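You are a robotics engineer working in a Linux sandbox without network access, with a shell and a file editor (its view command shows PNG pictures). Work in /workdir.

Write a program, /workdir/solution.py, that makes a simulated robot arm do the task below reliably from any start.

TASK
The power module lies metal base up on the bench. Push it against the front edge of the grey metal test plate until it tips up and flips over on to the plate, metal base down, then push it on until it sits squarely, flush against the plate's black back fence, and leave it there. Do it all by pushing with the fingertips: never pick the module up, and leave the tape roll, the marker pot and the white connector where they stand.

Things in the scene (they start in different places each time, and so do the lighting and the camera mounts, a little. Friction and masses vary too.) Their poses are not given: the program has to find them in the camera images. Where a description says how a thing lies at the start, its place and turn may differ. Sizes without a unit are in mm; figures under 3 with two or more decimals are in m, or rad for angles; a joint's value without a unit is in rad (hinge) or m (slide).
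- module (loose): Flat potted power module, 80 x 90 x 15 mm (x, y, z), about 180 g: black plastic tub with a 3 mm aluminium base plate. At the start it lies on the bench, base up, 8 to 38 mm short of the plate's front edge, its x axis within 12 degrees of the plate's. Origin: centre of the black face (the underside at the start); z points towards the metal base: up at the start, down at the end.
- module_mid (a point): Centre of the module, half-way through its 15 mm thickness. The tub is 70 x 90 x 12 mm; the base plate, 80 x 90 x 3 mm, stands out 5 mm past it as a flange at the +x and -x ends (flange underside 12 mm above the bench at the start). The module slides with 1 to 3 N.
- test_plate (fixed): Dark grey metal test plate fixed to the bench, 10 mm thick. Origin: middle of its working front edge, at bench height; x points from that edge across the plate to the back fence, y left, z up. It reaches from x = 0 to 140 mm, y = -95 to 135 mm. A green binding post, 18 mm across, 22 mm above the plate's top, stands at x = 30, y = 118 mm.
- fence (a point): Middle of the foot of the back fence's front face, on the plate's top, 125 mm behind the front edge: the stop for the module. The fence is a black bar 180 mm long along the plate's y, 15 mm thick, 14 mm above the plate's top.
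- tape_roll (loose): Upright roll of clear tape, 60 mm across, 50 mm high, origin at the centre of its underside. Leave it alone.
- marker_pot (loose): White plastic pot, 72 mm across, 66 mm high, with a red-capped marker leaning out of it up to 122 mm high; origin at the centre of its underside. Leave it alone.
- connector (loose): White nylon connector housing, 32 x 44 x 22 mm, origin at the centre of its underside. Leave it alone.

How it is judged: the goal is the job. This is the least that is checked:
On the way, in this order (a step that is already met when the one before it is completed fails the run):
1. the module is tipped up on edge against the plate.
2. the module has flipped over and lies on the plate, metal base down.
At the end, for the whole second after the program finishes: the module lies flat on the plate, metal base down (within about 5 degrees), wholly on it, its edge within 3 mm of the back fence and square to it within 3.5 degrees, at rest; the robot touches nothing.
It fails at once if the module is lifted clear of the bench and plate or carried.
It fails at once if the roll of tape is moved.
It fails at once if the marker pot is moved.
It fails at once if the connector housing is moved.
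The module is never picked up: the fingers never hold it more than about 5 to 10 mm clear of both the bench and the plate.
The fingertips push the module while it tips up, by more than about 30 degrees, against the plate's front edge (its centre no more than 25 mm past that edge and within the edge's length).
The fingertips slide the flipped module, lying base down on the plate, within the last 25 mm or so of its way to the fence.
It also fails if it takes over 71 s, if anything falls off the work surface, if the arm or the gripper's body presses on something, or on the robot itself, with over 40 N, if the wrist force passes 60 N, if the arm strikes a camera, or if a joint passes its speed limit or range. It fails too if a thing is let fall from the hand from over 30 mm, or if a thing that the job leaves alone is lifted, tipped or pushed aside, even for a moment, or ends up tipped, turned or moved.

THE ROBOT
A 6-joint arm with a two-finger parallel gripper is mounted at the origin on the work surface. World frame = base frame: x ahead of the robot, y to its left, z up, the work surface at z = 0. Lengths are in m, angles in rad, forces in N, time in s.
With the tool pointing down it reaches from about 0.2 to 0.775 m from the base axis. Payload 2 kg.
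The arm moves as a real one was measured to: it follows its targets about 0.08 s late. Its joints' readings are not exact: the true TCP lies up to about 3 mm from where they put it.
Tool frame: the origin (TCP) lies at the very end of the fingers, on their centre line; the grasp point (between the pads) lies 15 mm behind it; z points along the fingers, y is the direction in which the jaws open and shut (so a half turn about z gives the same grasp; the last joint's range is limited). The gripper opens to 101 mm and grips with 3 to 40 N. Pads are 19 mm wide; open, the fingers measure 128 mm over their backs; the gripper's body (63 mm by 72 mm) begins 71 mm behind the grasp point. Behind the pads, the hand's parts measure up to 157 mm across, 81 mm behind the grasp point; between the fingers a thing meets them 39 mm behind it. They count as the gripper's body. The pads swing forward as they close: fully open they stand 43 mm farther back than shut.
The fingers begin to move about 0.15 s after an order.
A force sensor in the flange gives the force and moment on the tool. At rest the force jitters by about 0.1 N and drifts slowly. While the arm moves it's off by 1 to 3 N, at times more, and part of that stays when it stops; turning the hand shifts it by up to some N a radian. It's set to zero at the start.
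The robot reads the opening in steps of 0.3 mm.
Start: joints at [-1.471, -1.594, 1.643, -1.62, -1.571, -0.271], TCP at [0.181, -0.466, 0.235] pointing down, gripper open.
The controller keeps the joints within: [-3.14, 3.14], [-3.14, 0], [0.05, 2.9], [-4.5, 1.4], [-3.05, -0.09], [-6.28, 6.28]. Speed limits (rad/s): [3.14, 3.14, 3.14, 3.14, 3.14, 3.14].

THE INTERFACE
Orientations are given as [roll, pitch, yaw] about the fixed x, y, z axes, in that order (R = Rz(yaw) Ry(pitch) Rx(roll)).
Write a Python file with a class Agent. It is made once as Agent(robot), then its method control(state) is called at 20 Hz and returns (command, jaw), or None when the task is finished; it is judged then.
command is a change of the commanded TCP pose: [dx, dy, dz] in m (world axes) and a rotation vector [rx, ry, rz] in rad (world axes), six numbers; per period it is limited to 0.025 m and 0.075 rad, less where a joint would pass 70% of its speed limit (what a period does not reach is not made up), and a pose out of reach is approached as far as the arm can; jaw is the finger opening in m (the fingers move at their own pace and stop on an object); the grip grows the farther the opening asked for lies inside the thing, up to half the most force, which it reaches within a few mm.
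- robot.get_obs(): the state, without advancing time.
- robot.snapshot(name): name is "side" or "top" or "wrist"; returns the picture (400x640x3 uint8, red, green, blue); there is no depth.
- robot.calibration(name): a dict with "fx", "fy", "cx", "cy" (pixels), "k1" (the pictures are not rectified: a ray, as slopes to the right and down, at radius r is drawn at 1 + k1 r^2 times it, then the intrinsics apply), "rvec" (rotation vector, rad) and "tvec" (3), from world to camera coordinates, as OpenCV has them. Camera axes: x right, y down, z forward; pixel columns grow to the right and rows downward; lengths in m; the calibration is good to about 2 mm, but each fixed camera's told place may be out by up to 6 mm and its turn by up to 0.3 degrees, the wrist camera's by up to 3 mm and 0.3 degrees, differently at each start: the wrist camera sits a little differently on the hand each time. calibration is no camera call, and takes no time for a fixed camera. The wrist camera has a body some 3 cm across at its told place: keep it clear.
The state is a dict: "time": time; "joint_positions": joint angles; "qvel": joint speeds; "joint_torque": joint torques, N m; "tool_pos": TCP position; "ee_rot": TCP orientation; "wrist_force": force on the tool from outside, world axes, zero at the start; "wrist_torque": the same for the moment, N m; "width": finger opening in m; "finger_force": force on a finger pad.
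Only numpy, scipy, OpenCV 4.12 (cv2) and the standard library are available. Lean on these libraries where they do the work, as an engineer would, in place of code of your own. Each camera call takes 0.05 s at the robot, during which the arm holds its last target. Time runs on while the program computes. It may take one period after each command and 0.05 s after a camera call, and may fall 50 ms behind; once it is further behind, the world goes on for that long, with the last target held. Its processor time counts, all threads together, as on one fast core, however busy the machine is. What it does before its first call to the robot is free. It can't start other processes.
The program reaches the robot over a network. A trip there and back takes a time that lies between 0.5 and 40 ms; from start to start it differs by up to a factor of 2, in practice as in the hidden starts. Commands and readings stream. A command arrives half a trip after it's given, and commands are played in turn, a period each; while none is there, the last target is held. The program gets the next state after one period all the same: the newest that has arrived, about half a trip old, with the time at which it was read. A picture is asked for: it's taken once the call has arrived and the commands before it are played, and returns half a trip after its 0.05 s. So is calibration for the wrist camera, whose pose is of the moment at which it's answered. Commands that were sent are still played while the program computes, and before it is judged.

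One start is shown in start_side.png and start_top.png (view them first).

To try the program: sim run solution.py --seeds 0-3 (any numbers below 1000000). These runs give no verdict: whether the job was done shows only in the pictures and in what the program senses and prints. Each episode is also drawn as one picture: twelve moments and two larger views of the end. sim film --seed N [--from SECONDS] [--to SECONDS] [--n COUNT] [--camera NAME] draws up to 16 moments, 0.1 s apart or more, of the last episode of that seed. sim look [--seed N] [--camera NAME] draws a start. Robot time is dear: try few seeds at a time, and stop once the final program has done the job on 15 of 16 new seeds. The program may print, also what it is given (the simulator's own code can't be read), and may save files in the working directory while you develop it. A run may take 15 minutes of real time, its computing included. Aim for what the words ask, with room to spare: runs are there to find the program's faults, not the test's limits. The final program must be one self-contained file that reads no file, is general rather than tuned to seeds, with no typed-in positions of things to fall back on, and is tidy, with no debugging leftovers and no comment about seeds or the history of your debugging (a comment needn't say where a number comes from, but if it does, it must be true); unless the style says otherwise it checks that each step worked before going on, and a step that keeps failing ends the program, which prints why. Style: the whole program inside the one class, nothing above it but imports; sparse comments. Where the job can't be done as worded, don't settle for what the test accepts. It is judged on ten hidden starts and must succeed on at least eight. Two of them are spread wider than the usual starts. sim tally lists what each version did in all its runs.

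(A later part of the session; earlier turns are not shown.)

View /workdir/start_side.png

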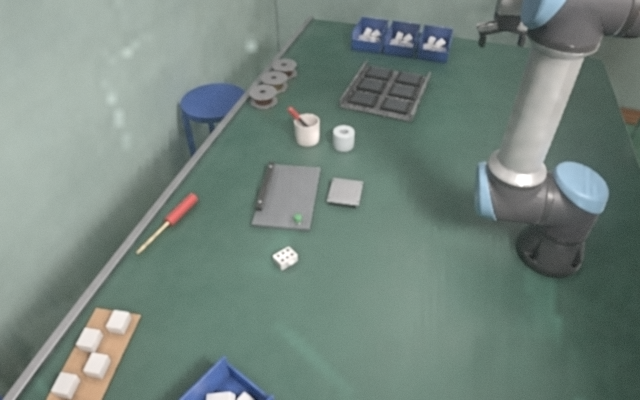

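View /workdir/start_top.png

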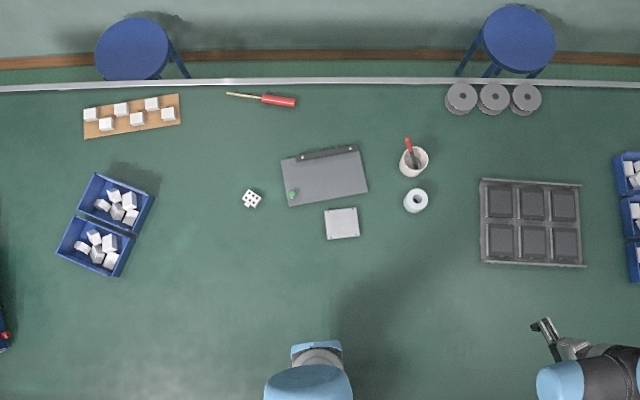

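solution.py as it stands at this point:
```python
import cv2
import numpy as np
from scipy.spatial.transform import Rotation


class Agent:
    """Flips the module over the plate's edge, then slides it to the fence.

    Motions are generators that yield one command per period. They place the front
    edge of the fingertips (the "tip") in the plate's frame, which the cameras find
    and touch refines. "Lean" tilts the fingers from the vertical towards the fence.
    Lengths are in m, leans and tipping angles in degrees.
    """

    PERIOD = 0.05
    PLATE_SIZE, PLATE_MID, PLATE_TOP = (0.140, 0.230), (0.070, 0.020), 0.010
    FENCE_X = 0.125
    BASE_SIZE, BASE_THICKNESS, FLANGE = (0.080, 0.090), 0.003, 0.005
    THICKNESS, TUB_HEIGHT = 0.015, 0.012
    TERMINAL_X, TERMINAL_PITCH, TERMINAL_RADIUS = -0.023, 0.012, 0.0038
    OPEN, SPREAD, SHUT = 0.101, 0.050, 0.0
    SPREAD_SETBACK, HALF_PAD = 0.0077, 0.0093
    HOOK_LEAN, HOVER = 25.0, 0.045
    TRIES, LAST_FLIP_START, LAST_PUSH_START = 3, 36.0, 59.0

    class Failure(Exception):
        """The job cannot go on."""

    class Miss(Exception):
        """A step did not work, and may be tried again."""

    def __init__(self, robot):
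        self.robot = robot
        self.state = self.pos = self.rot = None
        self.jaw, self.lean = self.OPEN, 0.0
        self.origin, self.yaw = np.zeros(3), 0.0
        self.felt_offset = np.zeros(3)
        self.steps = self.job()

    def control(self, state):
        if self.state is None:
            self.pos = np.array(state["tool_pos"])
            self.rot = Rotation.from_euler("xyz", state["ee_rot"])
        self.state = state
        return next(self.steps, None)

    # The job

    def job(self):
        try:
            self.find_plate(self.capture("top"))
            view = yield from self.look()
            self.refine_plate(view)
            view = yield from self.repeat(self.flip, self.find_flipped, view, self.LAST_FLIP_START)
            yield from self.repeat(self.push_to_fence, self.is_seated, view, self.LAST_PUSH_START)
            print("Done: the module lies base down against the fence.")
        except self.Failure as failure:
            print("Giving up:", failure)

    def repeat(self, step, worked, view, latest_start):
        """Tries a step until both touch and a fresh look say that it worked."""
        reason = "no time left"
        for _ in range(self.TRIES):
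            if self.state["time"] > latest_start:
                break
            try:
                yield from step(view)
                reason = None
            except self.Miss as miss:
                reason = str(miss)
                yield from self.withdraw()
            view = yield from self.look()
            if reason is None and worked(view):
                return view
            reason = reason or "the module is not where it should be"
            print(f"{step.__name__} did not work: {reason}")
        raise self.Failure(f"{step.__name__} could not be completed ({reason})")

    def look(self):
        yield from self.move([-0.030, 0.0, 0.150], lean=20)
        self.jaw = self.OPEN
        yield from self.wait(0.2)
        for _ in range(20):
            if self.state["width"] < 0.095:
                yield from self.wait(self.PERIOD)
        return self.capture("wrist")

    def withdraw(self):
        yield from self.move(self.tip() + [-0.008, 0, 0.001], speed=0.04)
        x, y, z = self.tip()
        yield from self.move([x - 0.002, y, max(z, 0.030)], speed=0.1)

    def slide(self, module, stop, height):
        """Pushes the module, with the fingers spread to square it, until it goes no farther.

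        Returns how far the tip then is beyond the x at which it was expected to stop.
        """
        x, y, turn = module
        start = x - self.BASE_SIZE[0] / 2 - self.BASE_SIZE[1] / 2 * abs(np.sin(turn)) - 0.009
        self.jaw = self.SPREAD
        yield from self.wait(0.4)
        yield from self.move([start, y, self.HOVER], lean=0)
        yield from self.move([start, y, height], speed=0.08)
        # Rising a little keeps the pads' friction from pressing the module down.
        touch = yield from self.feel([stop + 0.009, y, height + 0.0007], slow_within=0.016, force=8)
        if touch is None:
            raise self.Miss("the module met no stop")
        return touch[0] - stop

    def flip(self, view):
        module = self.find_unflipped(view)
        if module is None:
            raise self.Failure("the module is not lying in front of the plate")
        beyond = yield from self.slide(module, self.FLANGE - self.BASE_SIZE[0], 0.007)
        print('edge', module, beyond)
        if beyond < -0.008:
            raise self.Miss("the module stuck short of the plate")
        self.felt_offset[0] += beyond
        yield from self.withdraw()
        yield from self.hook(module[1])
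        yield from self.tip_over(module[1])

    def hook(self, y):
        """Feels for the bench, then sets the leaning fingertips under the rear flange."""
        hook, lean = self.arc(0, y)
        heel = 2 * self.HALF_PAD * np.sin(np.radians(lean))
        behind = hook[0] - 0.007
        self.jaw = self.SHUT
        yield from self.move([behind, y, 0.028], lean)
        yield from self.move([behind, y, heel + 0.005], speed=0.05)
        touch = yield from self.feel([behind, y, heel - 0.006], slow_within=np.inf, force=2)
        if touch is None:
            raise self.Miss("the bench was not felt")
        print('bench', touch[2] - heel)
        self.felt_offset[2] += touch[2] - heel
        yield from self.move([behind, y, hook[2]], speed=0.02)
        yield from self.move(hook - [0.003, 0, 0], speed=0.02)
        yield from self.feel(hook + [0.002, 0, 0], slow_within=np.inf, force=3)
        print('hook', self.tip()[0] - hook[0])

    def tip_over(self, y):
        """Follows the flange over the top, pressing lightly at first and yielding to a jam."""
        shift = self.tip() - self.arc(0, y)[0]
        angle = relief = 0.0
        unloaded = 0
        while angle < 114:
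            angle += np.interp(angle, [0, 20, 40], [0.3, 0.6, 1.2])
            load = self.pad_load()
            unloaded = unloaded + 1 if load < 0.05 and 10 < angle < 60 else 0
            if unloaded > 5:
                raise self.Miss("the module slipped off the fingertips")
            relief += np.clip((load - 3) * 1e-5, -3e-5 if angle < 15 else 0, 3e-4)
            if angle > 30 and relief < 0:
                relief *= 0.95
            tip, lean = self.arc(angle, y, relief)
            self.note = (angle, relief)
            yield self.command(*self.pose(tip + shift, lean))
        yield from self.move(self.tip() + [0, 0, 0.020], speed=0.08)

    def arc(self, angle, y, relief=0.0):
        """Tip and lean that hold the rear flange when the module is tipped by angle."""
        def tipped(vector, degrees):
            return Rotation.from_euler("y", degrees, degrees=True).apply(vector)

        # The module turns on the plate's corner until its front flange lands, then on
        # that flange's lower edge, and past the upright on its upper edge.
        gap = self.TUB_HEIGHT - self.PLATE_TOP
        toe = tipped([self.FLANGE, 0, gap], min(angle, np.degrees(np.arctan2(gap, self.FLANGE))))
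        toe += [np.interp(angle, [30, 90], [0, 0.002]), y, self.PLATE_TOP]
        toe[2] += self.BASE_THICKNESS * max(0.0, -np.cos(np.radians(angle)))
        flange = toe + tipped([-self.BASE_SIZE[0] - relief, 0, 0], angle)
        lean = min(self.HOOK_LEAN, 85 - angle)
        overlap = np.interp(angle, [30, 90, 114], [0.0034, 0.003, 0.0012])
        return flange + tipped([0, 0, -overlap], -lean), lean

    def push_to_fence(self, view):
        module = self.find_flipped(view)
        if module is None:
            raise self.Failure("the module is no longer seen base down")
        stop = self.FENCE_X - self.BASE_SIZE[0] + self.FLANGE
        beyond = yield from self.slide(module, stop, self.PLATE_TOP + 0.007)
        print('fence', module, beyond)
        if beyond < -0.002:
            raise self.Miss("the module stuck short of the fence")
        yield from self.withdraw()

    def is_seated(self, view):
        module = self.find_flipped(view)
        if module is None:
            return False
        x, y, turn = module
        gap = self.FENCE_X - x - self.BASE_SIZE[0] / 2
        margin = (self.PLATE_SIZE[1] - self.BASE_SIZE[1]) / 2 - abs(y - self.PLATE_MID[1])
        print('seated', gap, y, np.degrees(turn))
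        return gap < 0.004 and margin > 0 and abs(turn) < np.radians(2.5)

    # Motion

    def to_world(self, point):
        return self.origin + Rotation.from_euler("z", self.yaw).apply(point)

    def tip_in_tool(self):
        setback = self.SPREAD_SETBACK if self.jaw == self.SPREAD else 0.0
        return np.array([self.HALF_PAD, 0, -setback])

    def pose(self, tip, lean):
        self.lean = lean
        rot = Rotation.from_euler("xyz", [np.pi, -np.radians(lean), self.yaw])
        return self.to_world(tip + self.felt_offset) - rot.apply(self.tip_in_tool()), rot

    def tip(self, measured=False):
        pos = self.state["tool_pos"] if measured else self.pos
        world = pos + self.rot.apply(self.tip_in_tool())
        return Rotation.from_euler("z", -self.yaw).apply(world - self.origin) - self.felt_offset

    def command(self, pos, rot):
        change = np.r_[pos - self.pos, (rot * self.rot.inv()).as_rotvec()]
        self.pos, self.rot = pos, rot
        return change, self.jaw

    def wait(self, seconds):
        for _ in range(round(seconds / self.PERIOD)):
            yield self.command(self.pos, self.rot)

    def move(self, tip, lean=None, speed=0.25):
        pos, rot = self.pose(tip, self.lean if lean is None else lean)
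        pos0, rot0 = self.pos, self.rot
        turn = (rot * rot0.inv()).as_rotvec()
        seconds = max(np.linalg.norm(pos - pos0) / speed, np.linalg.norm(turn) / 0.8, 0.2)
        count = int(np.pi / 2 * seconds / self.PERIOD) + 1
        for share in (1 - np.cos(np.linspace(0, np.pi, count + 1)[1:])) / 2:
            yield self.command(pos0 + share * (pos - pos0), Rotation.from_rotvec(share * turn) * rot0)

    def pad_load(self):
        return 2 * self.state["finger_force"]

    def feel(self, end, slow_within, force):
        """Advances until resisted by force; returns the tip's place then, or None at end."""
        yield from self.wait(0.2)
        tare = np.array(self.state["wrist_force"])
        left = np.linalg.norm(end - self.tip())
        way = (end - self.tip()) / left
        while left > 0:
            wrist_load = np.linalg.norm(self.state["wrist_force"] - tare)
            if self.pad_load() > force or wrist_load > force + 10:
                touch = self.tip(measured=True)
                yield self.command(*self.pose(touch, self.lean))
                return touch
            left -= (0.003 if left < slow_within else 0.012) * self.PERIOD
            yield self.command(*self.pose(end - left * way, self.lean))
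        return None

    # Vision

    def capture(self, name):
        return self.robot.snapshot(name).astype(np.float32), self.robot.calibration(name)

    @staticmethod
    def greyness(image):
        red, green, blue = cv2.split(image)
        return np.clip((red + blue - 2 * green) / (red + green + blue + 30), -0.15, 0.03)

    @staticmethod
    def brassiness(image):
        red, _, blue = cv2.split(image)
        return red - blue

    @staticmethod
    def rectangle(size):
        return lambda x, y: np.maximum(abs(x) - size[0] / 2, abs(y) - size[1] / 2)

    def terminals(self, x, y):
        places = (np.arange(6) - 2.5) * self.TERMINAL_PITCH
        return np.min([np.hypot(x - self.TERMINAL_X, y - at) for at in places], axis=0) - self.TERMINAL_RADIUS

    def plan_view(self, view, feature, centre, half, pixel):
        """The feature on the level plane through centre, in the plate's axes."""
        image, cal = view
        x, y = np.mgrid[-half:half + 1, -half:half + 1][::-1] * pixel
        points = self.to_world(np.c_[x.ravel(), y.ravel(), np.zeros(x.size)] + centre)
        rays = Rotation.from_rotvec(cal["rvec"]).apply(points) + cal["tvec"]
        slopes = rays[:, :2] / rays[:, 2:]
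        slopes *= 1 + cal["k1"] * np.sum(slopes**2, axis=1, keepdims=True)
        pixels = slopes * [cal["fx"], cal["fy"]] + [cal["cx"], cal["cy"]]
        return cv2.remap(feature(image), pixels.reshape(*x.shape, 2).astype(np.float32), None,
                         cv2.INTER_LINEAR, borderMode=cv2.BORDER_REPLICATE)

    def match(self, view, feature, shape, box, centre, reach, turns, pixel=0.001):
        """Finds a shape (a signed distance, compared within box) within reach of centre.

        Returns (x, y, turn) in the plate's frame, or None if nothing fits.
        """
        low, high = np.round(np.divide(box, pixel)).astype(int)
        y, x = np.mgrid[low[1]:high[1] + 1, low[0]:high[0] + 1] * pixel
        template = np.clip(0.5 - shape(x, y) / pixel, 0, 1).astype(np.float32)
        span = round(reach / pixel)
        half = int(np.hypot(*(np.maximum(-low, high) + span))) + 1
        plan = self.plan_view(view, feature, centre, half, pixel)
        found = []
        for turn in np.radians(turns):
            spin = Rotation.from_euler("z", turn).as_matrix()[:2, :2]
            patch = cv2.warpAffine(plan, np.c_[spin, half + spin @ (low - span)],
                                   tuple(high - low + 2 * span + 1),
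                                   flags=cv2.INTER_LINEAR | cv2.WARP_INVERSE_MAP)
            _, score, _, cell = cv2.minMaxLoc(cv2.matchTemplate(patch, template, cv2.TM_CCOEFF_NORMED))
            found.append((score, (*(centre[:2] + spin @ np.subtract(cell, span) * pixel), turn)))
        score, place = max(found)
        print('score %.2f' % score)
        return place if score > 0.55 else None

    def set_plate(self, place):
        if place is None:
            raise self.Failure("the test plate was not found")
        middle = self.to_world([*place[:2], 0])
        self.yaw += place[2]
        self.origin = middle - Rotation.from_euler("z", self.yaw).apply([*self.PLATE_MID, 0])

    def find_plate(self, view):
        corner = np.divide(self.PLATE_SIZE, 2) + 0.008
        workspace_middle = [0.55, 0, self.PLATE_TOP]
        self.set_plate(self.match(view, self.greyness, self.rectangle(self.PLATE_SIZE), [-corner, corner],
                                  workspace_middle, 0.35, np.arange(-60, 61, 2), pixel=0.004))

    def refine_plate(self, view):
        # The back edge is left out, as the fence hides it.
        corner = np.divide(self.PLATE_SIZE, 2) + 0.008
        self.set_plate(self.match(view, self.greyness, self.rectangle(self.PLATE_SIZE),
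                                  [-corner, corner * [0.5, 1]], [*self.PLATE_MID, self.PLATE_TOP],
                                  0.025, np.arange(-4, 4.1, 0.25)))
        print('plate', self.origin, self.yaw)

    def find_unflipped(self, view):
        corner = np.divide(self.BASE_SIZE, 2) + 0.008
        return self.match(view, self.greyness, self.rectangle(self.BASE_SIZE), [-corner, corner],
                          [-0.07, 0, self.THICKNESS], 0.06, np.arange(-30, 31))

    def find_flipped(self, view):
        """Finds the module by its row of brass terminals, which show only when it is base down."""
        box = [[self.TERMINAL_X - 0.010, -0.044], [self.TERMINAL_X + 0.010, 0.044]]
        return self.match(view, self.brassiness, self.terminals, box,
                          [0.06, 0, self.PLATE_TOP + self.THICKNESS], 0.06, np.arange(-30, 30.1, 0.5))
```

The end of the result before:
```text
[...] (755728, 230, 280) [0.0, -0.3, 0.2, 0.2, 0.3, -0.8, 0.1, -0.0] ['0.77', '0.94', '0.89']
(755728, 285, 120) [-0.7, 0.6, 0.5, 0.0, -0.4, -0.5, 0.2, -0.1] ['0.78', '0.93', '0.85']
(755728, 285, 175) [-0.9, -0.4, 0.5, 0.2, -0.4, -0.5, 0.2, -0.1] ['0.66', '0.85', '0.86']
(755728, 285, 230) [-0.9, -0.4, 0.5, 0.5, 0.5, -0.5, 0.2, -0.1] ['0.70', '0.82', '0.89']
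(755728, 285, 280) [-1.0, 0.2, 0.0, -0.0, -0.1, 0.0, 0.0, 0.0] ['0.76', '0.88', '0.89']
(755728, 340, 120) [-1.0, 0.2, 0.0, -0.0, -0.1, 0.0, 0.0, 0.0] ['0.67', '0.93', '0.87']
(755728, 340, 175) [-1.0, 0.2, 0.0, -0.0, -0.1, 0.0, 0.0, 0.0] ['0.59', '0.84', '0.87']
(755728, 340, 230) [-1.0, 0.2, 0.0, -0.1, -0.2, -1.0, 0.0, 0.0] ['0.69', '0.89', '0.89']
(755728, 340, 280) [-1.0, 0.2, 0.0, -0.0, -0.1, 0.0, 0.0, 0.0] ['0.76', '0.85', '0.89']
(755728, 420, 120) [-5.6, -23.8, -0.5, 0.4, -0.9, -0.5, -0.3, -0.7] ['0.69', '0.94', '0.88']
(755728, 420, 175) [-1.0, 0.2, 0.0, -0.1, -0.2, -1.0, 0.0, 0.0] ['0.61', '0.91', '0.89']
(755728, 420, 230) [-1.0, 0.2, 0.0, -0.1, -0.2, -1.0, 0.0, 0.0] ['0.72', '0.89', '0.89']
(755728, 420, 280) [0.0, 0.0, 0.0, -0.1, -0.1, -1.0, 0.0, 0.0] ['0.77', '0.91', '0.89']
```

```bash
cd /workdir; python3 - <<'E'
import re
s=open('solution.py').read()
s=re.sub(r"\n *print\('(edge|bench|hook|fence|seated|score|plate).*","",s)
s=s.replace("            self.note = (angle, relief)\n","")
s=s.replace("score > 0.55","score > 0.45")
s=s.replace("lean = min(self.HOOK_LEAN, 85 - angle)","lean = np.clip(85 - angle, self.END_LEAN, self.HOOK_LEAN)")
s=s.replace("HOOK_LEAN, HOVER = 25.0, 0.045","HOOK_LEAN, END_LEAN, HOVER = 25.0, -10.0, 0.045")
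s=s.replace("        self.steps = self.job()","        self.felt_gap = np.inf\n        self.steps = self.job()")
a=s.index("    def repeat(");b=s.index("    def look(")
s=s[:a]+'''    def repeat(self, step, worked, view, latest_start):
        """Tries a step until a fresh look shows that it worked; returns that view."""
        reason = "no time left"
        for _ in range(self.TRIES):
            if self.state["time"] > latest_start:
                break
            reason = "the module is not where it should be"
            try:
                yield from step(view)
            except self.Miss as miss:
                reason = str(miss)
                yield from self.withdraw()
            view = yield from self.look()
            if worked(view):
                return view
            print(f"{step.__name__} did not work: {reason}")
        raise self.Failure(f"{step.__name__} could not be completed ({reason})")

'''+s[b:]
s=s.replace('''        beyond = yield from self.slide(module, stop, self.PLATE_TOP + 0.007)
        if beyond < -0.002:
            raise self.Miss("the module stuck short of the fence")
''','''        self.felt_gap = -(yield from self.slide(module, stop, self.PLATE_TOP + 0.007))
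''')
s=s.replace("        return gap < 0.004 and margin","        return self.felt_gap < 0.002 and gap < 0.004 and margin")
s=s.replace('''            yield from self.repeat(self.push_to_fence, self.is_seated, view, self.LAST_PUSH_START)
            print("Done: the module lies base down against the fence.")
''','''            view = yield from self.repeat(self.push_to_fence, self.is_seated, view, self.LAST_PUSH_START)
            skew = np.degrees(self.find_flipped(view)[2])
            print(f"Done: base down, {1000 * self.felt_gap:.1f} mm from the fence, {skew:.1f} deg off square.")
''')
open('solution.py','w').write(s)
E
cat solution.py - > dev.py <<'E'

_A=Agent
class Agent(_A):
    n=0
    def tip_over(s,y):
        s.n+=1
        yield from super().tip_over(y)
    def arc(s,angle,y,relief=0.0):
        return super().arc(angle,y,relief+(max(0,angle-20)*.0006 if s.n==1 else 0))
E
sim run dev.py --seeds 146; sim run solution.py --seeds 131
```

```text
seed 146: ran (56.68 s, 0.53 s of it while the program computed)
  peaks (forces smoothed over 0.04 s; joint_speed as a share of its limit): {'wrist_N': 11.46, 'joint_speed': 0.31}
  printed:
    flip did not work: the module slipped off the fingertips
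    Done: base down, -0.0 mm from the fence, -0.5 deg off square.
seed 146 drawn, picture: /workdir/pics/film_9_146.png
1 run
seed 131: ran (40.19 s, 0.45 s of it while the program computed)
  peaks (forces smoothed over 0.04 s; joint_speed as a share of its limit): {'wrist_N': 11.36, 'joint_speed': 0.38}
  printed:
    Done: base down, -0.0 mm from the fence, 0.0 deg off square.
seed 131 drawn, picture: /workdir/pics/film_10_131.png
1 run
```

View /workdir/pics/film_9_146.png

```bash
cd /workdir; cat solution.py
```

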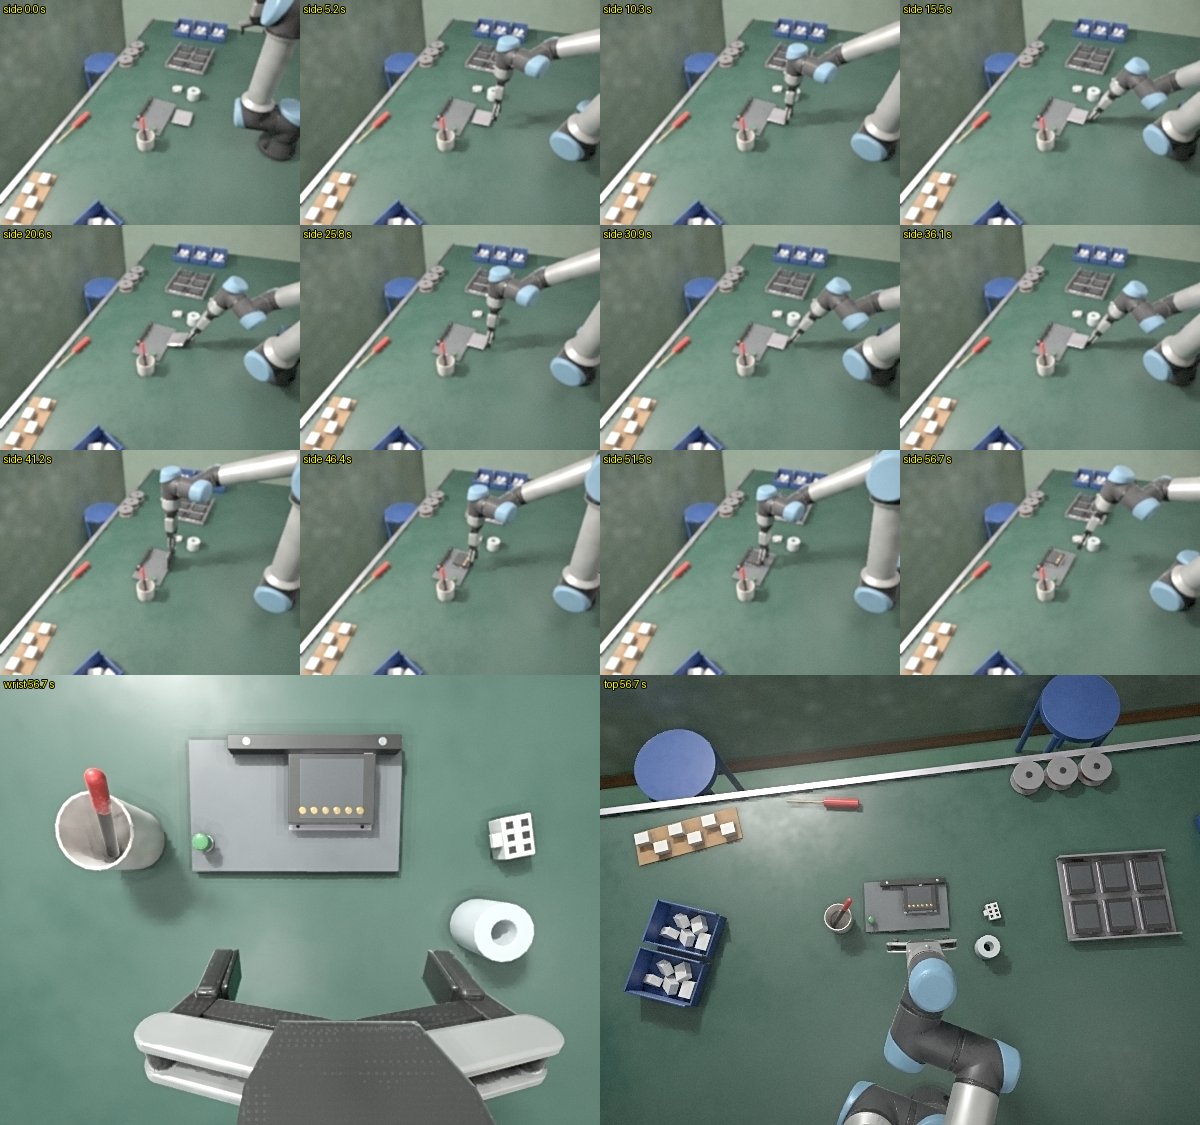

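```text
import cv2
import numpy as np
from scipy.spatial.transform import Rotation


class Agent:
    """Flips the module over the plate's edge, then slides it to the fence.

    Motions are generators that yield one command per period. They place the front
    edge of the fingertips (the "tip") in the plate's frame, which the cameras find
    and touch refines. "Lean" tilts the fingers from the vertical towards the fence.
    Lengths are in m, leans and tipping angles in degrees.
    """

    PERIOD = 0.05
    PLATE_SIZE, PLATE_MID, PLATE_TOP = (0.140, 0.230), (0.070, 0.020), 0.010
    FENCE_X = 0.125
    BASE_SIZE, BASE_THICKNESS, FLANGE = (0.080, 0.090), 0.003, 0.005
    THICKNESS, TUB_HEIGHT = 0.015, 0.012
    TERMINAL_X, TERMINAL_PITCH, TERMINAL_RADIUS = -0.023, 0.012, 0.0038
    OPEN, SPREAD, SHUT = 0.101, 0.050, 0.0
    SPREAD_SETBACK, HALF_PAD = 0.0077, 0.0093
    HOOK_LEAN, END_LEAN, HOVER = 25.0, -10.0, 0.045
    TRIES, LAST_FLIP_START, LAST_PUSH_START = 3, 36.0, 59.0

    class Failure(Exception):
        """The job cannot go on."""

    class Miss(Exception):
        """A step did not work, and may be tried again."""

    def __init__(self, robot):
        self.robot = robot
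        self.state = self.pos = self.rot = None
        self.jaw, self.lean = self.OPEN, 0.0
        self.origin, self.yaw = np.zeros(3), 0.0
        self.felt_offset = np.zeros(3)
        self.felt_gap = np.inf
        self.steps = self.job()

    def control(self, state):
        if self.state is None:
            self.pos = np.array(state["tool_pos"])
            self.rot = Rotation.from_euler("xyz", state["ee_rot"])
        self.state = state
        return next(self.steps, None)

    # The job

    def job(self):
        try:
            self.find_plate(self.capture("top"))
            view = yield from self.look()
            self.refine_plate(view)
            view = yield from self.repeat(self.flip, self.find_flipped, view, self.LAST_FLIP_START)
            view = yield from self.repeat(self.push_to_fence, self.is_seated, view, self.LAST_PUSH_START)
            skew = np.degrees(self.find_flipped(view)[2])
            print(f"Done: base down, {1000 * self.felt_gap:.1f} mm from the fence, {skew:.1f} deg off square.")
        except self.Failure as failure:
            print("Giving up:", failure)

    def repeat(self, step, worked, view, latest_start):
        """Tries a step until a fresh look shows that it worked; returns that view."""
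        reason = "no time left"
        for _ in range(self.TRIES):
            if self.state["time"] > latest_start:
                break
            reason = "the module is not where it should be"
            try:
                yield from step(view)
            except self.Miss as miss:
                reason = str(miss)
                yield from self.withdraw()
            view = yield from self.look()
            if worked(view):
                return view
            print(f"{step.__name__} did not work: {reason}")
        raise self.Failure(f"{step.__name__} could not be completed ({reason})")

    def look(self):
        yield from self.move([-0.030, 0.0, 0.150], lean=20)
        self.jaw = self.OPEN
        yield from self.wait(0.2)
        for _ in range(20):
            if self.state["width"] < 0.095:
                yield from self.wait(self.PERIOD)
        return self.capture("wrist")

    def withdraw(self):
        yield from self.move(self.tip() + [-0.008, 0, 0.001], speed=0.04)
        x, y, z = self.tip()
        yield from self.move([x - 0.002, y, max(z, 0.030)], speed=0.1)

    def slide(self, module, stop, height):
        """Pushes the module, with the fingers spread to square it, until it goes no farther.

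        Returns how far the tip then is beyond the x at which it was expected to stop.
        """
        x, y, turn = module
        start = x - self.BASE_SIZE[0] / 2 - self.BASE_SIZE[1] / 2 * abs(np.sin(turn)) - 0.009
        self.jaw = self.SPREAD
        yield from self.wait(0.4)
        yield from self.move([start, y, self.HOVER], lean=0)
        yield from self.move([start, y, height], speed=0.08)
        # Rising a little keeps the pads' friction from pressing the module down.
        touch = yield from self.feel([stop + 0.009, y, height + 0.0007], slow_within=0.016, force=8)
        if touch is None:
            raise self.Miss("the module met no stop")
        return touch[0] - stop

    def flip(self, view):
        module = self.find_unflipped(view)
        if module is None:
            raise self.Failure("the module is not lying in front of the plate")
        beyond = yield from self.slide(module, self.FLANGE - self.BASE_SIZE[0], 0.007)
        if beyond < -0.008:
            raise self.Miss("the module stuck short of the plate")
        self.felt_offset[0] += beyond
        yield from self.withdraw()
        yield from self.hook(module[1])
        yield from self.tip_over(module[1])

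    def hook(self, y):
        """Feels for the bench, then sets the leaning fingertips under the rear flange."""
        hook, lean = self.arc(0, y)
        heel = 2 * self.HALF_PAD * np.sin(np.radians(lean))
        behind = hook[0] - 0.007
        self.jaw = self.SHUT
        yield from self.move([behind, y, 0.028], lean)
        yield from self.move([behind, y, heel + 0.005], speed=0.05)
        touch = yield from self.feel([behind, y, heel - 0.006], slow_within=np.inf, force=2)
        if touch is None:
            raise self.Miss("the bench was not felt")
        self.felt_offset[2] += touch[2] - heel
        yield from self.move([behind, y, hook[2]], speed=0.02)
        yield from self.move(hook - [0.003, 0, 0], speed=0.02)
        yield from self.feel(hook + [0.002, 0, 0], slow_within=np.inf, force=3)

    def tip_over(self, y):
        """Follows the flange over the top, pressing lightly at first and yielding to a jam."""
        shift = self.tip() - self.arc(0, y)[0]
        angle = relief = 0.0
        unloaded = 0
        while angle < 114:
            angle += np.interp(angle, [0, 20, 40], [0.3, 0.6, 1.2])
            load = self.pad_load()
            unloaded = unloaded + 1 if load < 0.05 and 10 < angle < 60 else 0
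            if unloaded > 5:
                raise self.Miss("the module slipped off the fingertips")
            relief += np.clip((load - 3) * 1e-5, -3e-5 if angle < 15 else 0, 3e-4)
            if angle > 30 and relief < 0:
                relief *= 0.95
            tip, lean = self.arc(angle, y, relief)
            yield self.command(*self.pose(tip + shift, lean))
        yield from self.move(self.tip() + [0, 0, 0.020], speed=0.08)

    def arc(self, angle, y, relief=0.0):
        """Tip and lean that hold the rear flange when the module is tipped by angle."""
        def tipped(vector, degrees):
            return Rotation.from_euler("y", degrees, degrees=True).apply(vector)

        # The module turns on the plate's corner until its front flange lands, then on
        # that flange's lower edge, and past the upright on its upper edge.
        gap = self.TUB_HEIGHT - self.PLATE_TOP
        toe = tipped([self.FLANGE, 0, gap], min(angle, np.degrees(np.arctan2(gap, self.FLANGE))))
        toe += [np.interp(angle, [30, 90], [0, 0.002]), y, self.PLATE_TOP]
        toe[2] += self.BASE_THICKNESS * max(0.0, -np.cos(np.radians(angle)))
        flange = toe + tipped([-self.BASE_SIZE[0] - relief, 0, 0], angle)
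        lean = np.clip(85 - angle, self.END_LEAN, self.HOOK_LEAN)
        overlap = np.interp(angle, [30, 90, 114], [0.0034, 0.003, 0.0012])
        return flange + tipped([0, 0, -overlap], -lean), lean

    def push_to_fence(self, view):
        module = self.find_flipped(view)
        if module is None:
            raise self.Failure("the module is no longer seen base down")
        stop = self.FENCE_X - self.BASE_SIZE[0] + self.FLANGE
        self.felt_gap = -(yield from self.slide(module, stop, self.PLATE_TOP + 0.007))
        yield from self.withdraw()

    def is_seated(self, view):
        module = self.find_flipped(view)
        if module is None:
            return False
        x, y, turn = module
        gap = self.FENCE_X - x - self.BASE_SIZE[0] / 2
        margin = (self.PLATE_SIZE[1] - self.BASE_SIZE[1]) / 2 - abs(y - self.PLATE_MID[1])
        return self.felt_gap < 0.002 and gap < 0.004 and margin > 0 and abs(turn) < np.radians(2.5)

    # Motion

    def to_world(self, point):
        return self.origin + Rotation.from_euler("z", self.yaw).apply(point)

    def tip_in_tool(self):
        setback = self.SPREAD_SETBACK if self.jaw == self.SPREAD else 0.0
        return np.array([self.HALF_PAD, 0, -setback])

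    def pose(self, tip, lean):
        self.lean = lean
        rot = Rotation.from_euler("xyz", [np.pi, -np.radians(lean), self.yaw])
        return self.to_world(tip + self.felt_offset) - rot.apply(self.tip_in_tool()), rot

    def tip(self, measured=False):
        pos = self.state["tool_pos"] if measured else self.pos
        world = pos + self.rot.apply(self.tip_in_tool())
        return Rotation.from_euler("z", -self.yaw).apply(world - self.origin) - self.felt_offset

    def command(self, pos, rot):
        change = np.r_[pos - self.pos, (rot * self.rot.inv()).as_rotvec()]
        self.pos, self.rot = pos, rot
        return change, self.jaw

    def wait(self, seconds):
        for _ in range(round(seconds / self.PERIOD)):
            yield self.command(self.pos, self.rot)

    def move(self, tip, lean=None, speed=0.25):
        pos, rot = self.pose(tip, self.lean if lean is None else lean)
        pos0, rot0 = self.pos, self.rot
        turn = (rot * rot0.inv()).as_rotvec()
        seconds = max(np.linalg.norm(pos - pos0) / speed, np.linalg.norm(turn) / 0.8, 0.2)
        count = int(np.pi / 2 * seconds / self.PERIOD) + 1
        for share in (1 - np.cos(np.linspace(0, np.pi, count + 1)[1:])) / 2:
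            yield self.command(pos0 + share * (pos - pos0), Rotation.from_rotvec(share * turn) * rot0)

    def pad_load(self):
        return 2 * self.state["finger_force"]

    def feel(self, end, slow_within, force):
        """Advances until resisted by force; returns the tip's place then, or None at end."""
        yield from self.wait(0.2)
        tare = np.array(self.state["wrist_force"])
        left = np.linalg.norm(end - self.tip())
        way = (end - self.tip()) / left
        while left > 0:
            wrist_load = np.linalg.norm(self.state["wrist_force"] - tare)
            if self.pad_load() > force or wrist_load > force + 10:
                touch = self.tip(measured=True)
                yield self.command(*self.pose(touch, self.lean))
                return touch
            left -= (0.003 if left < slow_within else 0.012) * self.PERIOD
            yield self.command(*self.pose(end - left * way, self.lean))
        return None

    # Vision

    def capture(self, name):
        return self.robot.snapshot(name).astype(np.float32), self.robot.calibration(name)

    @staticmethod
    def greyness(image):
        red, green, blue = cv2.split(image)
        return np.clip((red + blue - 2 * green) / (red + green + blue + 30), -0.15, 0.03)

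    @staticmethod
    def brassiness(image):
        red, _, blue = cv2.split(image)
        return red - blue

    @staticmethod
    def rectangle(size):
        return lambda x, y: np.maximum(abs(x) - size[0] / 2, abs(y) - size[1] / 2)

    def terminals(self, x, y):
        places = (np.arange(6) - 2.5) * self.TERMINAL_PITCH
        return np.min([np.hypot(x - self.TERMINAL_X, y - at) for at in places], axis=0) - self.TERMINAL_RADIUS

    def plan_view(self, view, feature, centre, half, pixel):
        """The feature on the level plane through centre, in the plate's axes."""
        image, cal = view
        x, y = np.mgrid[-half:half + 1, -half:half + 1][::-1] * pixel
        points = self.to_world(np.c_[x.ravel(), y.ravel(), np.zeros(x.size)] + centre)
        rays = Rotation.from_rotvec(cal["rvec"]).apply(points) + cal["tvec"]
        slopes = rays[:, :2] / rays[:, 2:]
        slopes *= 1 + cal["k1"] * np.sum(slopes**2, axis=1, keepdims=True)
        pixels = slopes * [cal["fx"], cal["fy"]] + [cal["cx"], cal["cy"]]
        return cv2.remap(feature(image), pixels.reshape(*x.shape, 2).astype(np.float32), None,
                         cv2.INTER_LINEAR, borderMode=cv2.BORDER_REPLICATE)

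    def match(self, view, feature, shape, box, centre, reach, turns, pixel=0.001):
        """Finds a shape (a signed distance, compared within box) within reach of centre.

        Returns (x, y, turn) in the plate's frame, or None if nothing fits.
        """
        low, high = np.round(np.divide(box, pixel)).astype(int)
        y, x = np.mgrid[low[1]:high[1] + 1, low[0]:high[0] + 1] * pixel
        template = np.clip(0.5 - shape(x, y) / pixel, 0, 1).astype(np.float32)
        span = round(reach / pixel)
        half = int(np.hypot(*(np.maximum(-low, high) + span))) + 1
        plan = self.plan_view(view, feature, centre, half, pixel)
        found = []
        for turn in np.radians(turns):
            spin = Rotation.from_euler("z", turn).as_matrix()[:2, :2]
            patch = cv2.warpAffine(plan, np.c_[spin, half + spin @ (low - span)],
                                   tuple(high - low + 2 * span + 1),
                                   flags=cv2.INTER_LINEAR | cv2.WARP_INVERSE_MAP)
            _, score, _, cell = cv2.minMaxLoc(cv2.matchTemplate(patch, template, cv2.TM_CCOEFF_NORMED))
            found.append((score, (*(centre[:2] + spin @ np.subtract(cell, span) * pixel), turn)))
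        score, place = max(found)
        return place if score > 0.45 else None

    def set_plate(self, place):
        if place is None:
            raise self.Failure("the test plate was not found")
        middle = self.to_world([*place[:2], 0])
        self.yaw += place[2]
        self.origin = middle - Rotation.from_euler("z", self.yaw).apply([*self.PLATE_MID, 0])

    def find_plate(self, view):
        corner = np.divide(self.PLATE_SIZE, 2) + 0.008
        workspace_middle = [0.55, 0, self.PLATE_TOP]
        self.set_plate(self.match(view, self.greyness, self.rectangle(self.PLATE_SIZE), [-corner, corner],
                                  workspace_middle, 0.35, np.arange(-60, 61, 2), pixel=0.004))

    def refine_plate(self, view):
        # The back edge is left out, as the fence hides it.
        corner = np.divide(self.PLATE_SIZE, 2) + 0.008
        self.set_plate(self.match(view, self.greyness, self.rectangle(self.PLATE_SIZE),
                                  [-corner, corner * [0.5, 1]], [*self.PLATE_MID, self.PLATE_TOP],
                                  0.025, np.arange(-4, 4.1, 0.25)))

    def find_unflipped(self, view):
        corner = np.divide(self.BASE_SIZE, 2) + 0.008
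        return self.match(view, self.greyness, self.rectangle(self.BASE_SIZE), [-corner, corner],
                          [-0.07, 0, self.THICKNESS], 0.06, np.arange(-30, 31))

    def find_flipped(self, view):
        """Finds the module by its row of brass terminals, which show only when it is base down."""
        box = [[self.TERMINAL_X - 0.010, -0.044], [self.TERMINAL_X + 0.010, 0.044]]
        return self.match(view, self.brassiness, self.terminals, box,
                          [0.06, 0, self.PLATE_TOP + self.THICKNESS], 0.06, np.arange(-30, 30.1, 0.5))
```

```bash
cd /workdir; python3 - <<'E'
s=open('solution.py').read()
s=s.replace('''            skew = np.degrees(self.find_flipped(view)[2])
            print(f"Done: base down, {1000 * self.felt_gap:.1f} mm from the fence, {skew:.1f} deg off square.")
''','''            gap, skew = 1000 * abs(self.felt_gap), np.degrees(self.find_flipped(view)[2])
            print(f"Done: base down, {gap:.1f} mm from the fence, {skew:.1f} deg off square.")
''')
s=s.replace("Lengths are in m, leans and tipping angles in degrees.","Lengths are in m; leans and tipping angles are in degrees, yaw and turn in rad.")
s=s.replace('''        workspace_middle = [0.55, 0, self.PLATE_TOP]
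''','''        search_centre = [0.55, 0, self.PLATE_TOP]
''').replace("workspace_middle, 0.35","search_centre, 0.35")
open('solution.py','w').write(s)
E
sim run solution.py --seeds 2000-2003; sim run solution.py --seeds 2004-2007
```

```text
seed 2000: ran (39.48 s, 0.47 s of it while the program computed)
  peaks (forces smoothed over 0.04 s; joint_speed as a share of its limit): {'wrist_N': 11.88, 'joint_speed': 0.31}
  printed:
    Done: base down, 0.1 mm from the fence, 0.0 deg off square.
seed 2001: ran (40.89 s, 0.52 s of it while the program computed)
  peaks (forces smoothed over 0.04 s; joint_speed as a share of its limit): {'wrist_N': 11.62, 'joint_speed': 0.3}
  printed:
    Done: base down, 0.0 mm from the fence, 0.0 deg off square.
seed 2002: ran (40.52 s, 0.49 s of it while the program computed)
  peaks (forces smoothed over 0.04 s; joint_speed as a share of its limit): {'wrist_N': 10.9, 'joint_speed': 0.34}
  printed:
    Done: base down, 0.1 mm from the fence, -0.5 deg off square.
seed 2003: ran (40.25 s, 0.52 s of it while the program computed)
  peaks (forces smoothed over 0.04 s; joint_speed as a share of its limit): {'wrist_N': 11.62, 'joint_speed': 0.3}
  printed:
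    Done: base down, 0.1 mm from the fence, 0.0 deg off square.
seed 2000 drawn, picture: /workdir/pics/film_14_2000.png
seed 2001 drawn, picture: /workdir/pics/film_14_2001.png
seed 2002 drawn, picture: /workdir/pics/film_14_2002.png
seed 2003 drawn, picture: /workdir/pics/film_14_2003.png
4 run
seed 2004: ran (39.1 s, 0.47 s of it while the program computed)
  peaks (forces smoothed over 0.04 s; joint_speed as a share of its limit): {'wrist_N': 11.07, 'joint_speed': 0.31}
  printed:
    Done: base down, 0.0 mm from the fence, 0.0 deg off square.
seed 2005: ran (40.4 s, 0.48 s of it while the program computed)
  peaks (forces smoothed over 0.04 s; joint_speed as a share of its limit): {'wrist_N': 11.32, 'joint_speed': 0.33}
  printed:
    Done: base down, 0.0 mm from the fence, 0.0 deg off square.
seed 2006: ran (40.84 s, 0.45 s of it while the program computed)
  peaks (forces smoothed over 0.04 s; joint_speed as a share of its limit): {'wrist_N': 11.83, 'joint_speed': 0.36}
  printed:
    Done: base down, 0.0 mm from the fence, 0.5 deg off square.
seed 2007: ran (40.62 s, 0.56 s of it while the program computed)
  peaks (forces smoothed over 0.04 s; joint_speed as a share of its limit): {'wrist_N': 10.18, 'joint_speed': 0.31}
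  printed:
    Done: base down, 0.0 mm from the fence, 0.0 deg off square.
seed 2004 drawn, picture: /workdir/pics/film_18_2004.png
seed 2005 drawn, picture: /workdir/pics/film_18_2005.png
seed 2006 drawn, picture: /workdir/pics/film_18_2006.png
seed 2007 drawn, picture: /workdir/pics/film_18_2007.png
4 run
```

```bash
cd /workdir; sim run solution.py --seeds 2008-2011 | grep -v drawn; sim run solution.py --seeds 2012-2015 | grep -v drawn; sim tally
python3 - <<'E'
import cv2,glob,numpy as np,subprocess
A=[];B=[]
for s in range(2000,2016):
    f=cv2.imread(glob.glob(f'pics/film_*_{s}.png')[0])
    A.append(cv2.resize(f[675:1000,0:600],(420,228),interpolation=cv2.INTER_AREA))
    a,b=f[0:225,0:300],f[450:675,900:1200]
    B.append(np.hstack([a[50:200,60:260],b[50:200,60:260]]))
g=lambda I:np.vstack([np.hstack(I[i:i+4]) for i in range(0,16,4)])
cv2.imwrite('m.png',g(A));cv2.imwrite('m2.png',g(B))
E
```

View /workdir/m.png

View /workdir/m2.png

```text
seed 2008: ran (41.39 s, 0.49 s of it while the program computed)
  peaks (forces smoothed over 0.04 s; joint_speed as a share of its limit): {'wrist_N': 10.65, 'joint_speed': 0.38}
  printed:
    Done: base down, 0.1 mm from the fence, -0.5 deg off square.
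seed 2009: ran (41.77 s, 0.45 s of it while the program computed)
  peaks (forces smoothed over 0.04 s; joint_speed as a share of its limit): {'wrist_N': 11.29, 'joint_speed': 0.38}
  printed:
    Done: base down, 0.1 mm from the fence, 0.0 deg off square.
seed 2010: ran (40.03 s, 0.46 s of it while the program computed)
  peaks (forces smoothed over 0.04 s; joint_speed as a share of its limit): {'wrist_N': 11.32, 'joint_speed': 0.38}
  printed:
    Done: base down, 0.1 mm from the fence, 0.0 deg off square.
seed 2011: ran (39.14 s, 0.49 s of it while the program computed)
  peaks (forces smoothed over 0.04 s; joint_speed as a share of its limit): {'wrist_N': 11.13, 'joint_speed': 0.31}
  printed:
    Done: base down, 0.1 mm from the fence, 0.0 deg off square.
4 run
seed 2012: ran (39.56 s, 0.5 s of it while the program computed)
  peaks (forces smoothed over 0.04 s; joint_speed as a share of its limit): {'wrist_N': 10.87, 'joint_speed': 0.37}
  printed:
    Done: base down, 0.1 mm from the fence, 0.0 deg off square.
seed 2013: ran (38.48 s, 0.47 s of it while the program computed)
  peaks (forces smoothed over 0.04 s; joint_speed as a share of its limit): {'wrist_N': 11.04, 'joint_speed': 0.29}
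  printed:
    Done: base down, 0.0 mm from the fence, 0.0 deg off square.
seed 2014: ran (39.75 s, 0.45 s of it while the program computed)
  peaks (forces smoothed over 0.04 s; joint_speed as a share of its limit): {'wrist_N': 11.68, 'joint_speed': 0.36}
  printed:
    Done: base down, 0.0 mm from the fence, 0.0 deg off square.
seed 2015: ran (41.55 s, 0.52 s of it while the program computed)
  peaks (forces smoothed over 0.04 s; joint_speed as a share of its limit): {'wrist_N': 10.86, 'joint_speed': 0.29}
  printed:
    Done: base down, 0.1 mm from the fence, 0.0 deg off square.
4 run
version 1, p0.py: 1 runs, on seeds 1; peak wrist force 0 N, highest fall 0 mm, largest shift of a thing to be left alone 0 mm
version 2, p1.py: 1 runs, on seeds 1; peak wrist force 26 N, highest fall 0 mm, largest shift of a thing to be left alone 0 mm
version 3, p1.py: 1 runs, on seeds 2; peak wrist force 27 N, highest fall 0 mm, largest shift of a thing to be left alone 0 mm
version 4, dev.py: 1 runs, on seeds 1; peak wrist force 12 N, highest fall 11 mm, largest shift of a thing to be left alone 0 mm
version 5, dev.py: 4 runs, on seeds 2-5; peak wrist force 12 N, highest fall 12 mm, largest shift of a thing to be left alone 0 mm
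version 6, dev.py: 1 runs, on seeds 146; peak wrist force 12 N, highest fall 13 mm, largest shift of a thing to be left alone 0 mm
version 7, solution.py: 1 runs, on seeds 131; peak wrist force 11 N, highest fall 15 mm, largest shift of a thing to be left alone 0 mm
version 8, solution.py as it stands: 16 runs, on seeds 2000-2015; peak wrist force 12 N, highest fall 15 mm, largest shift of a thing to be left alone 0 mm
```

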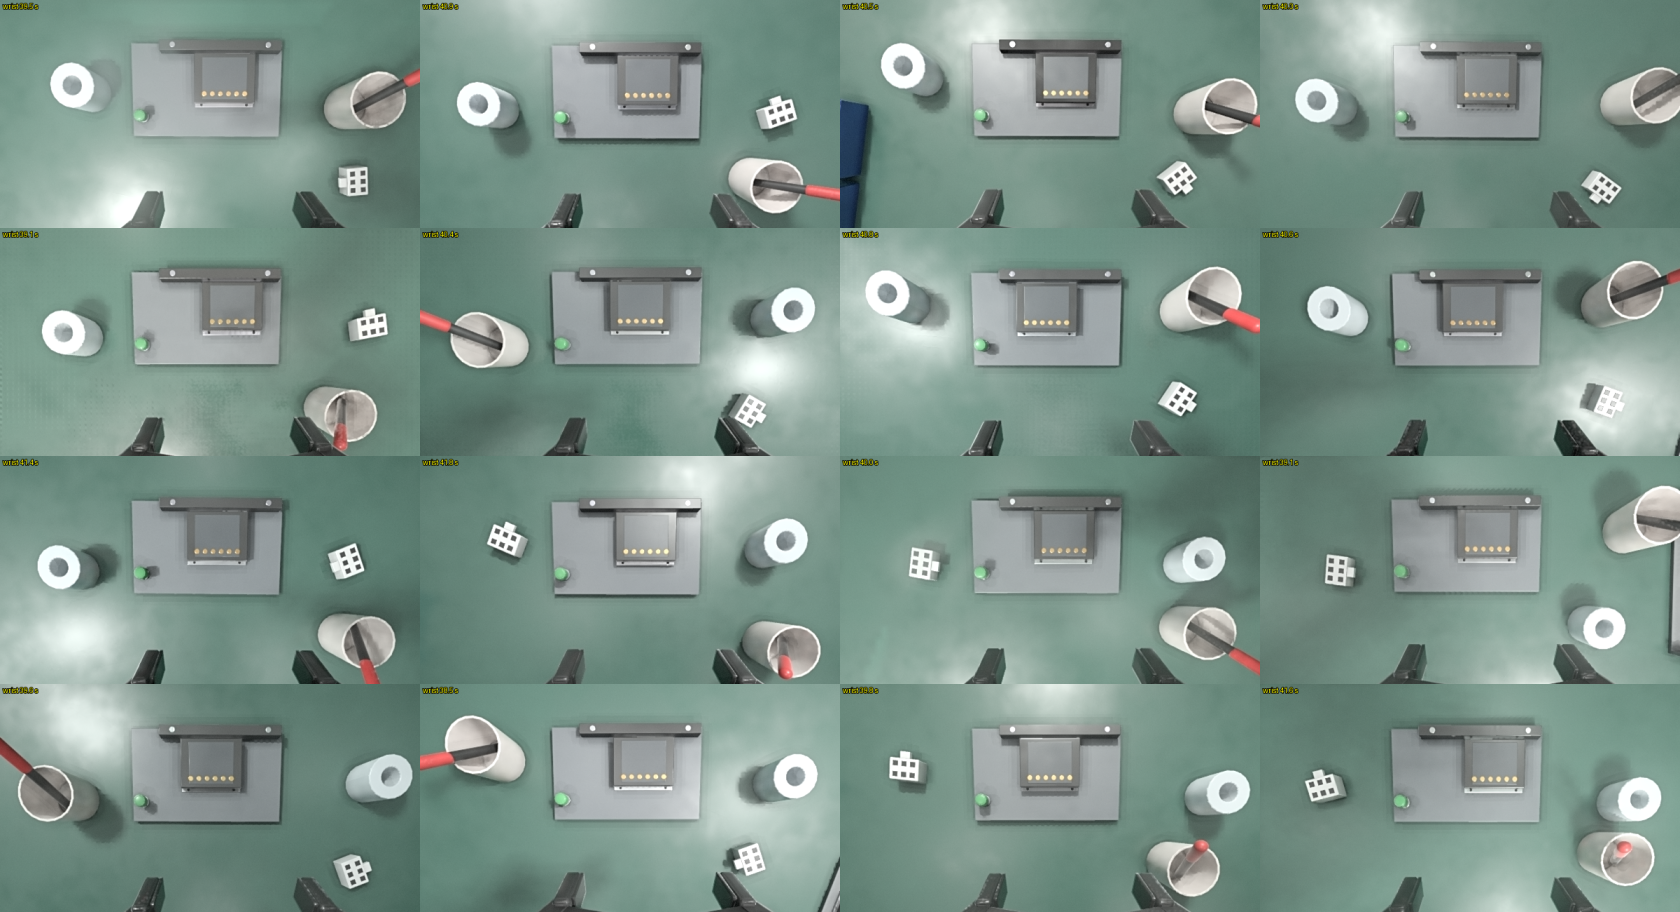

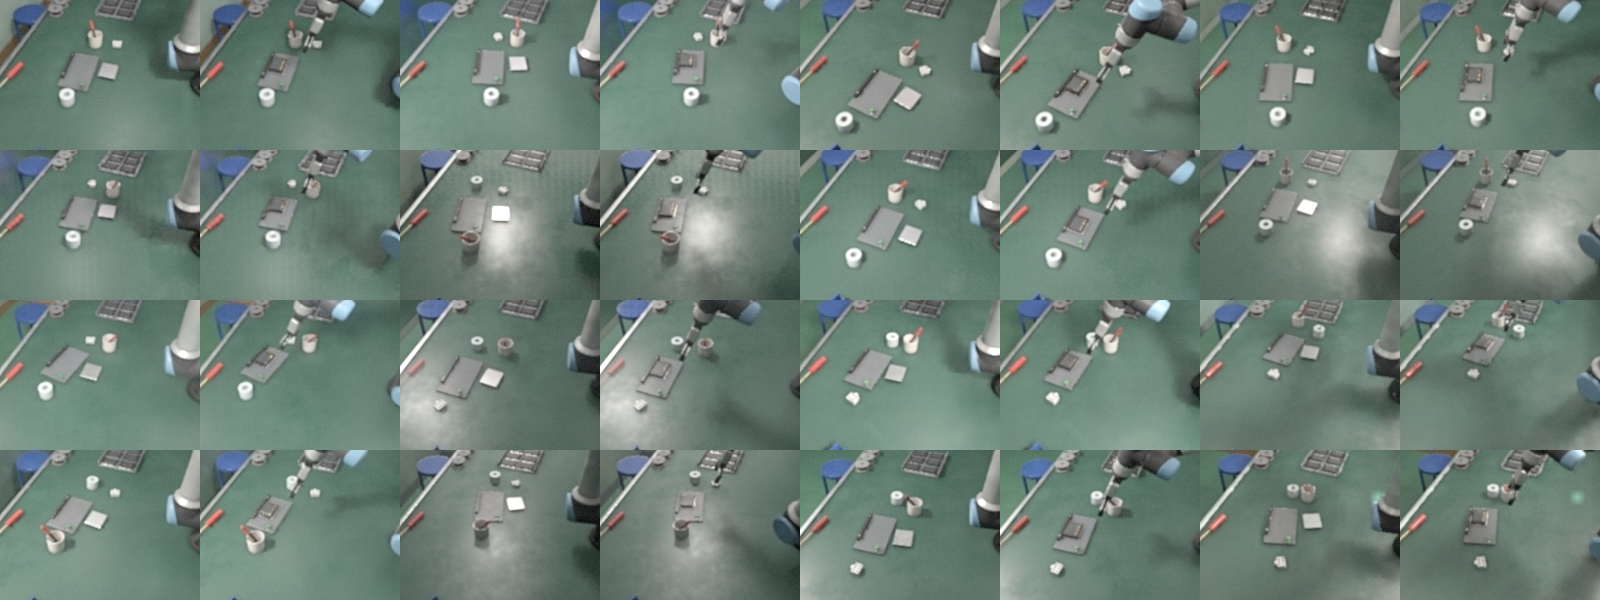

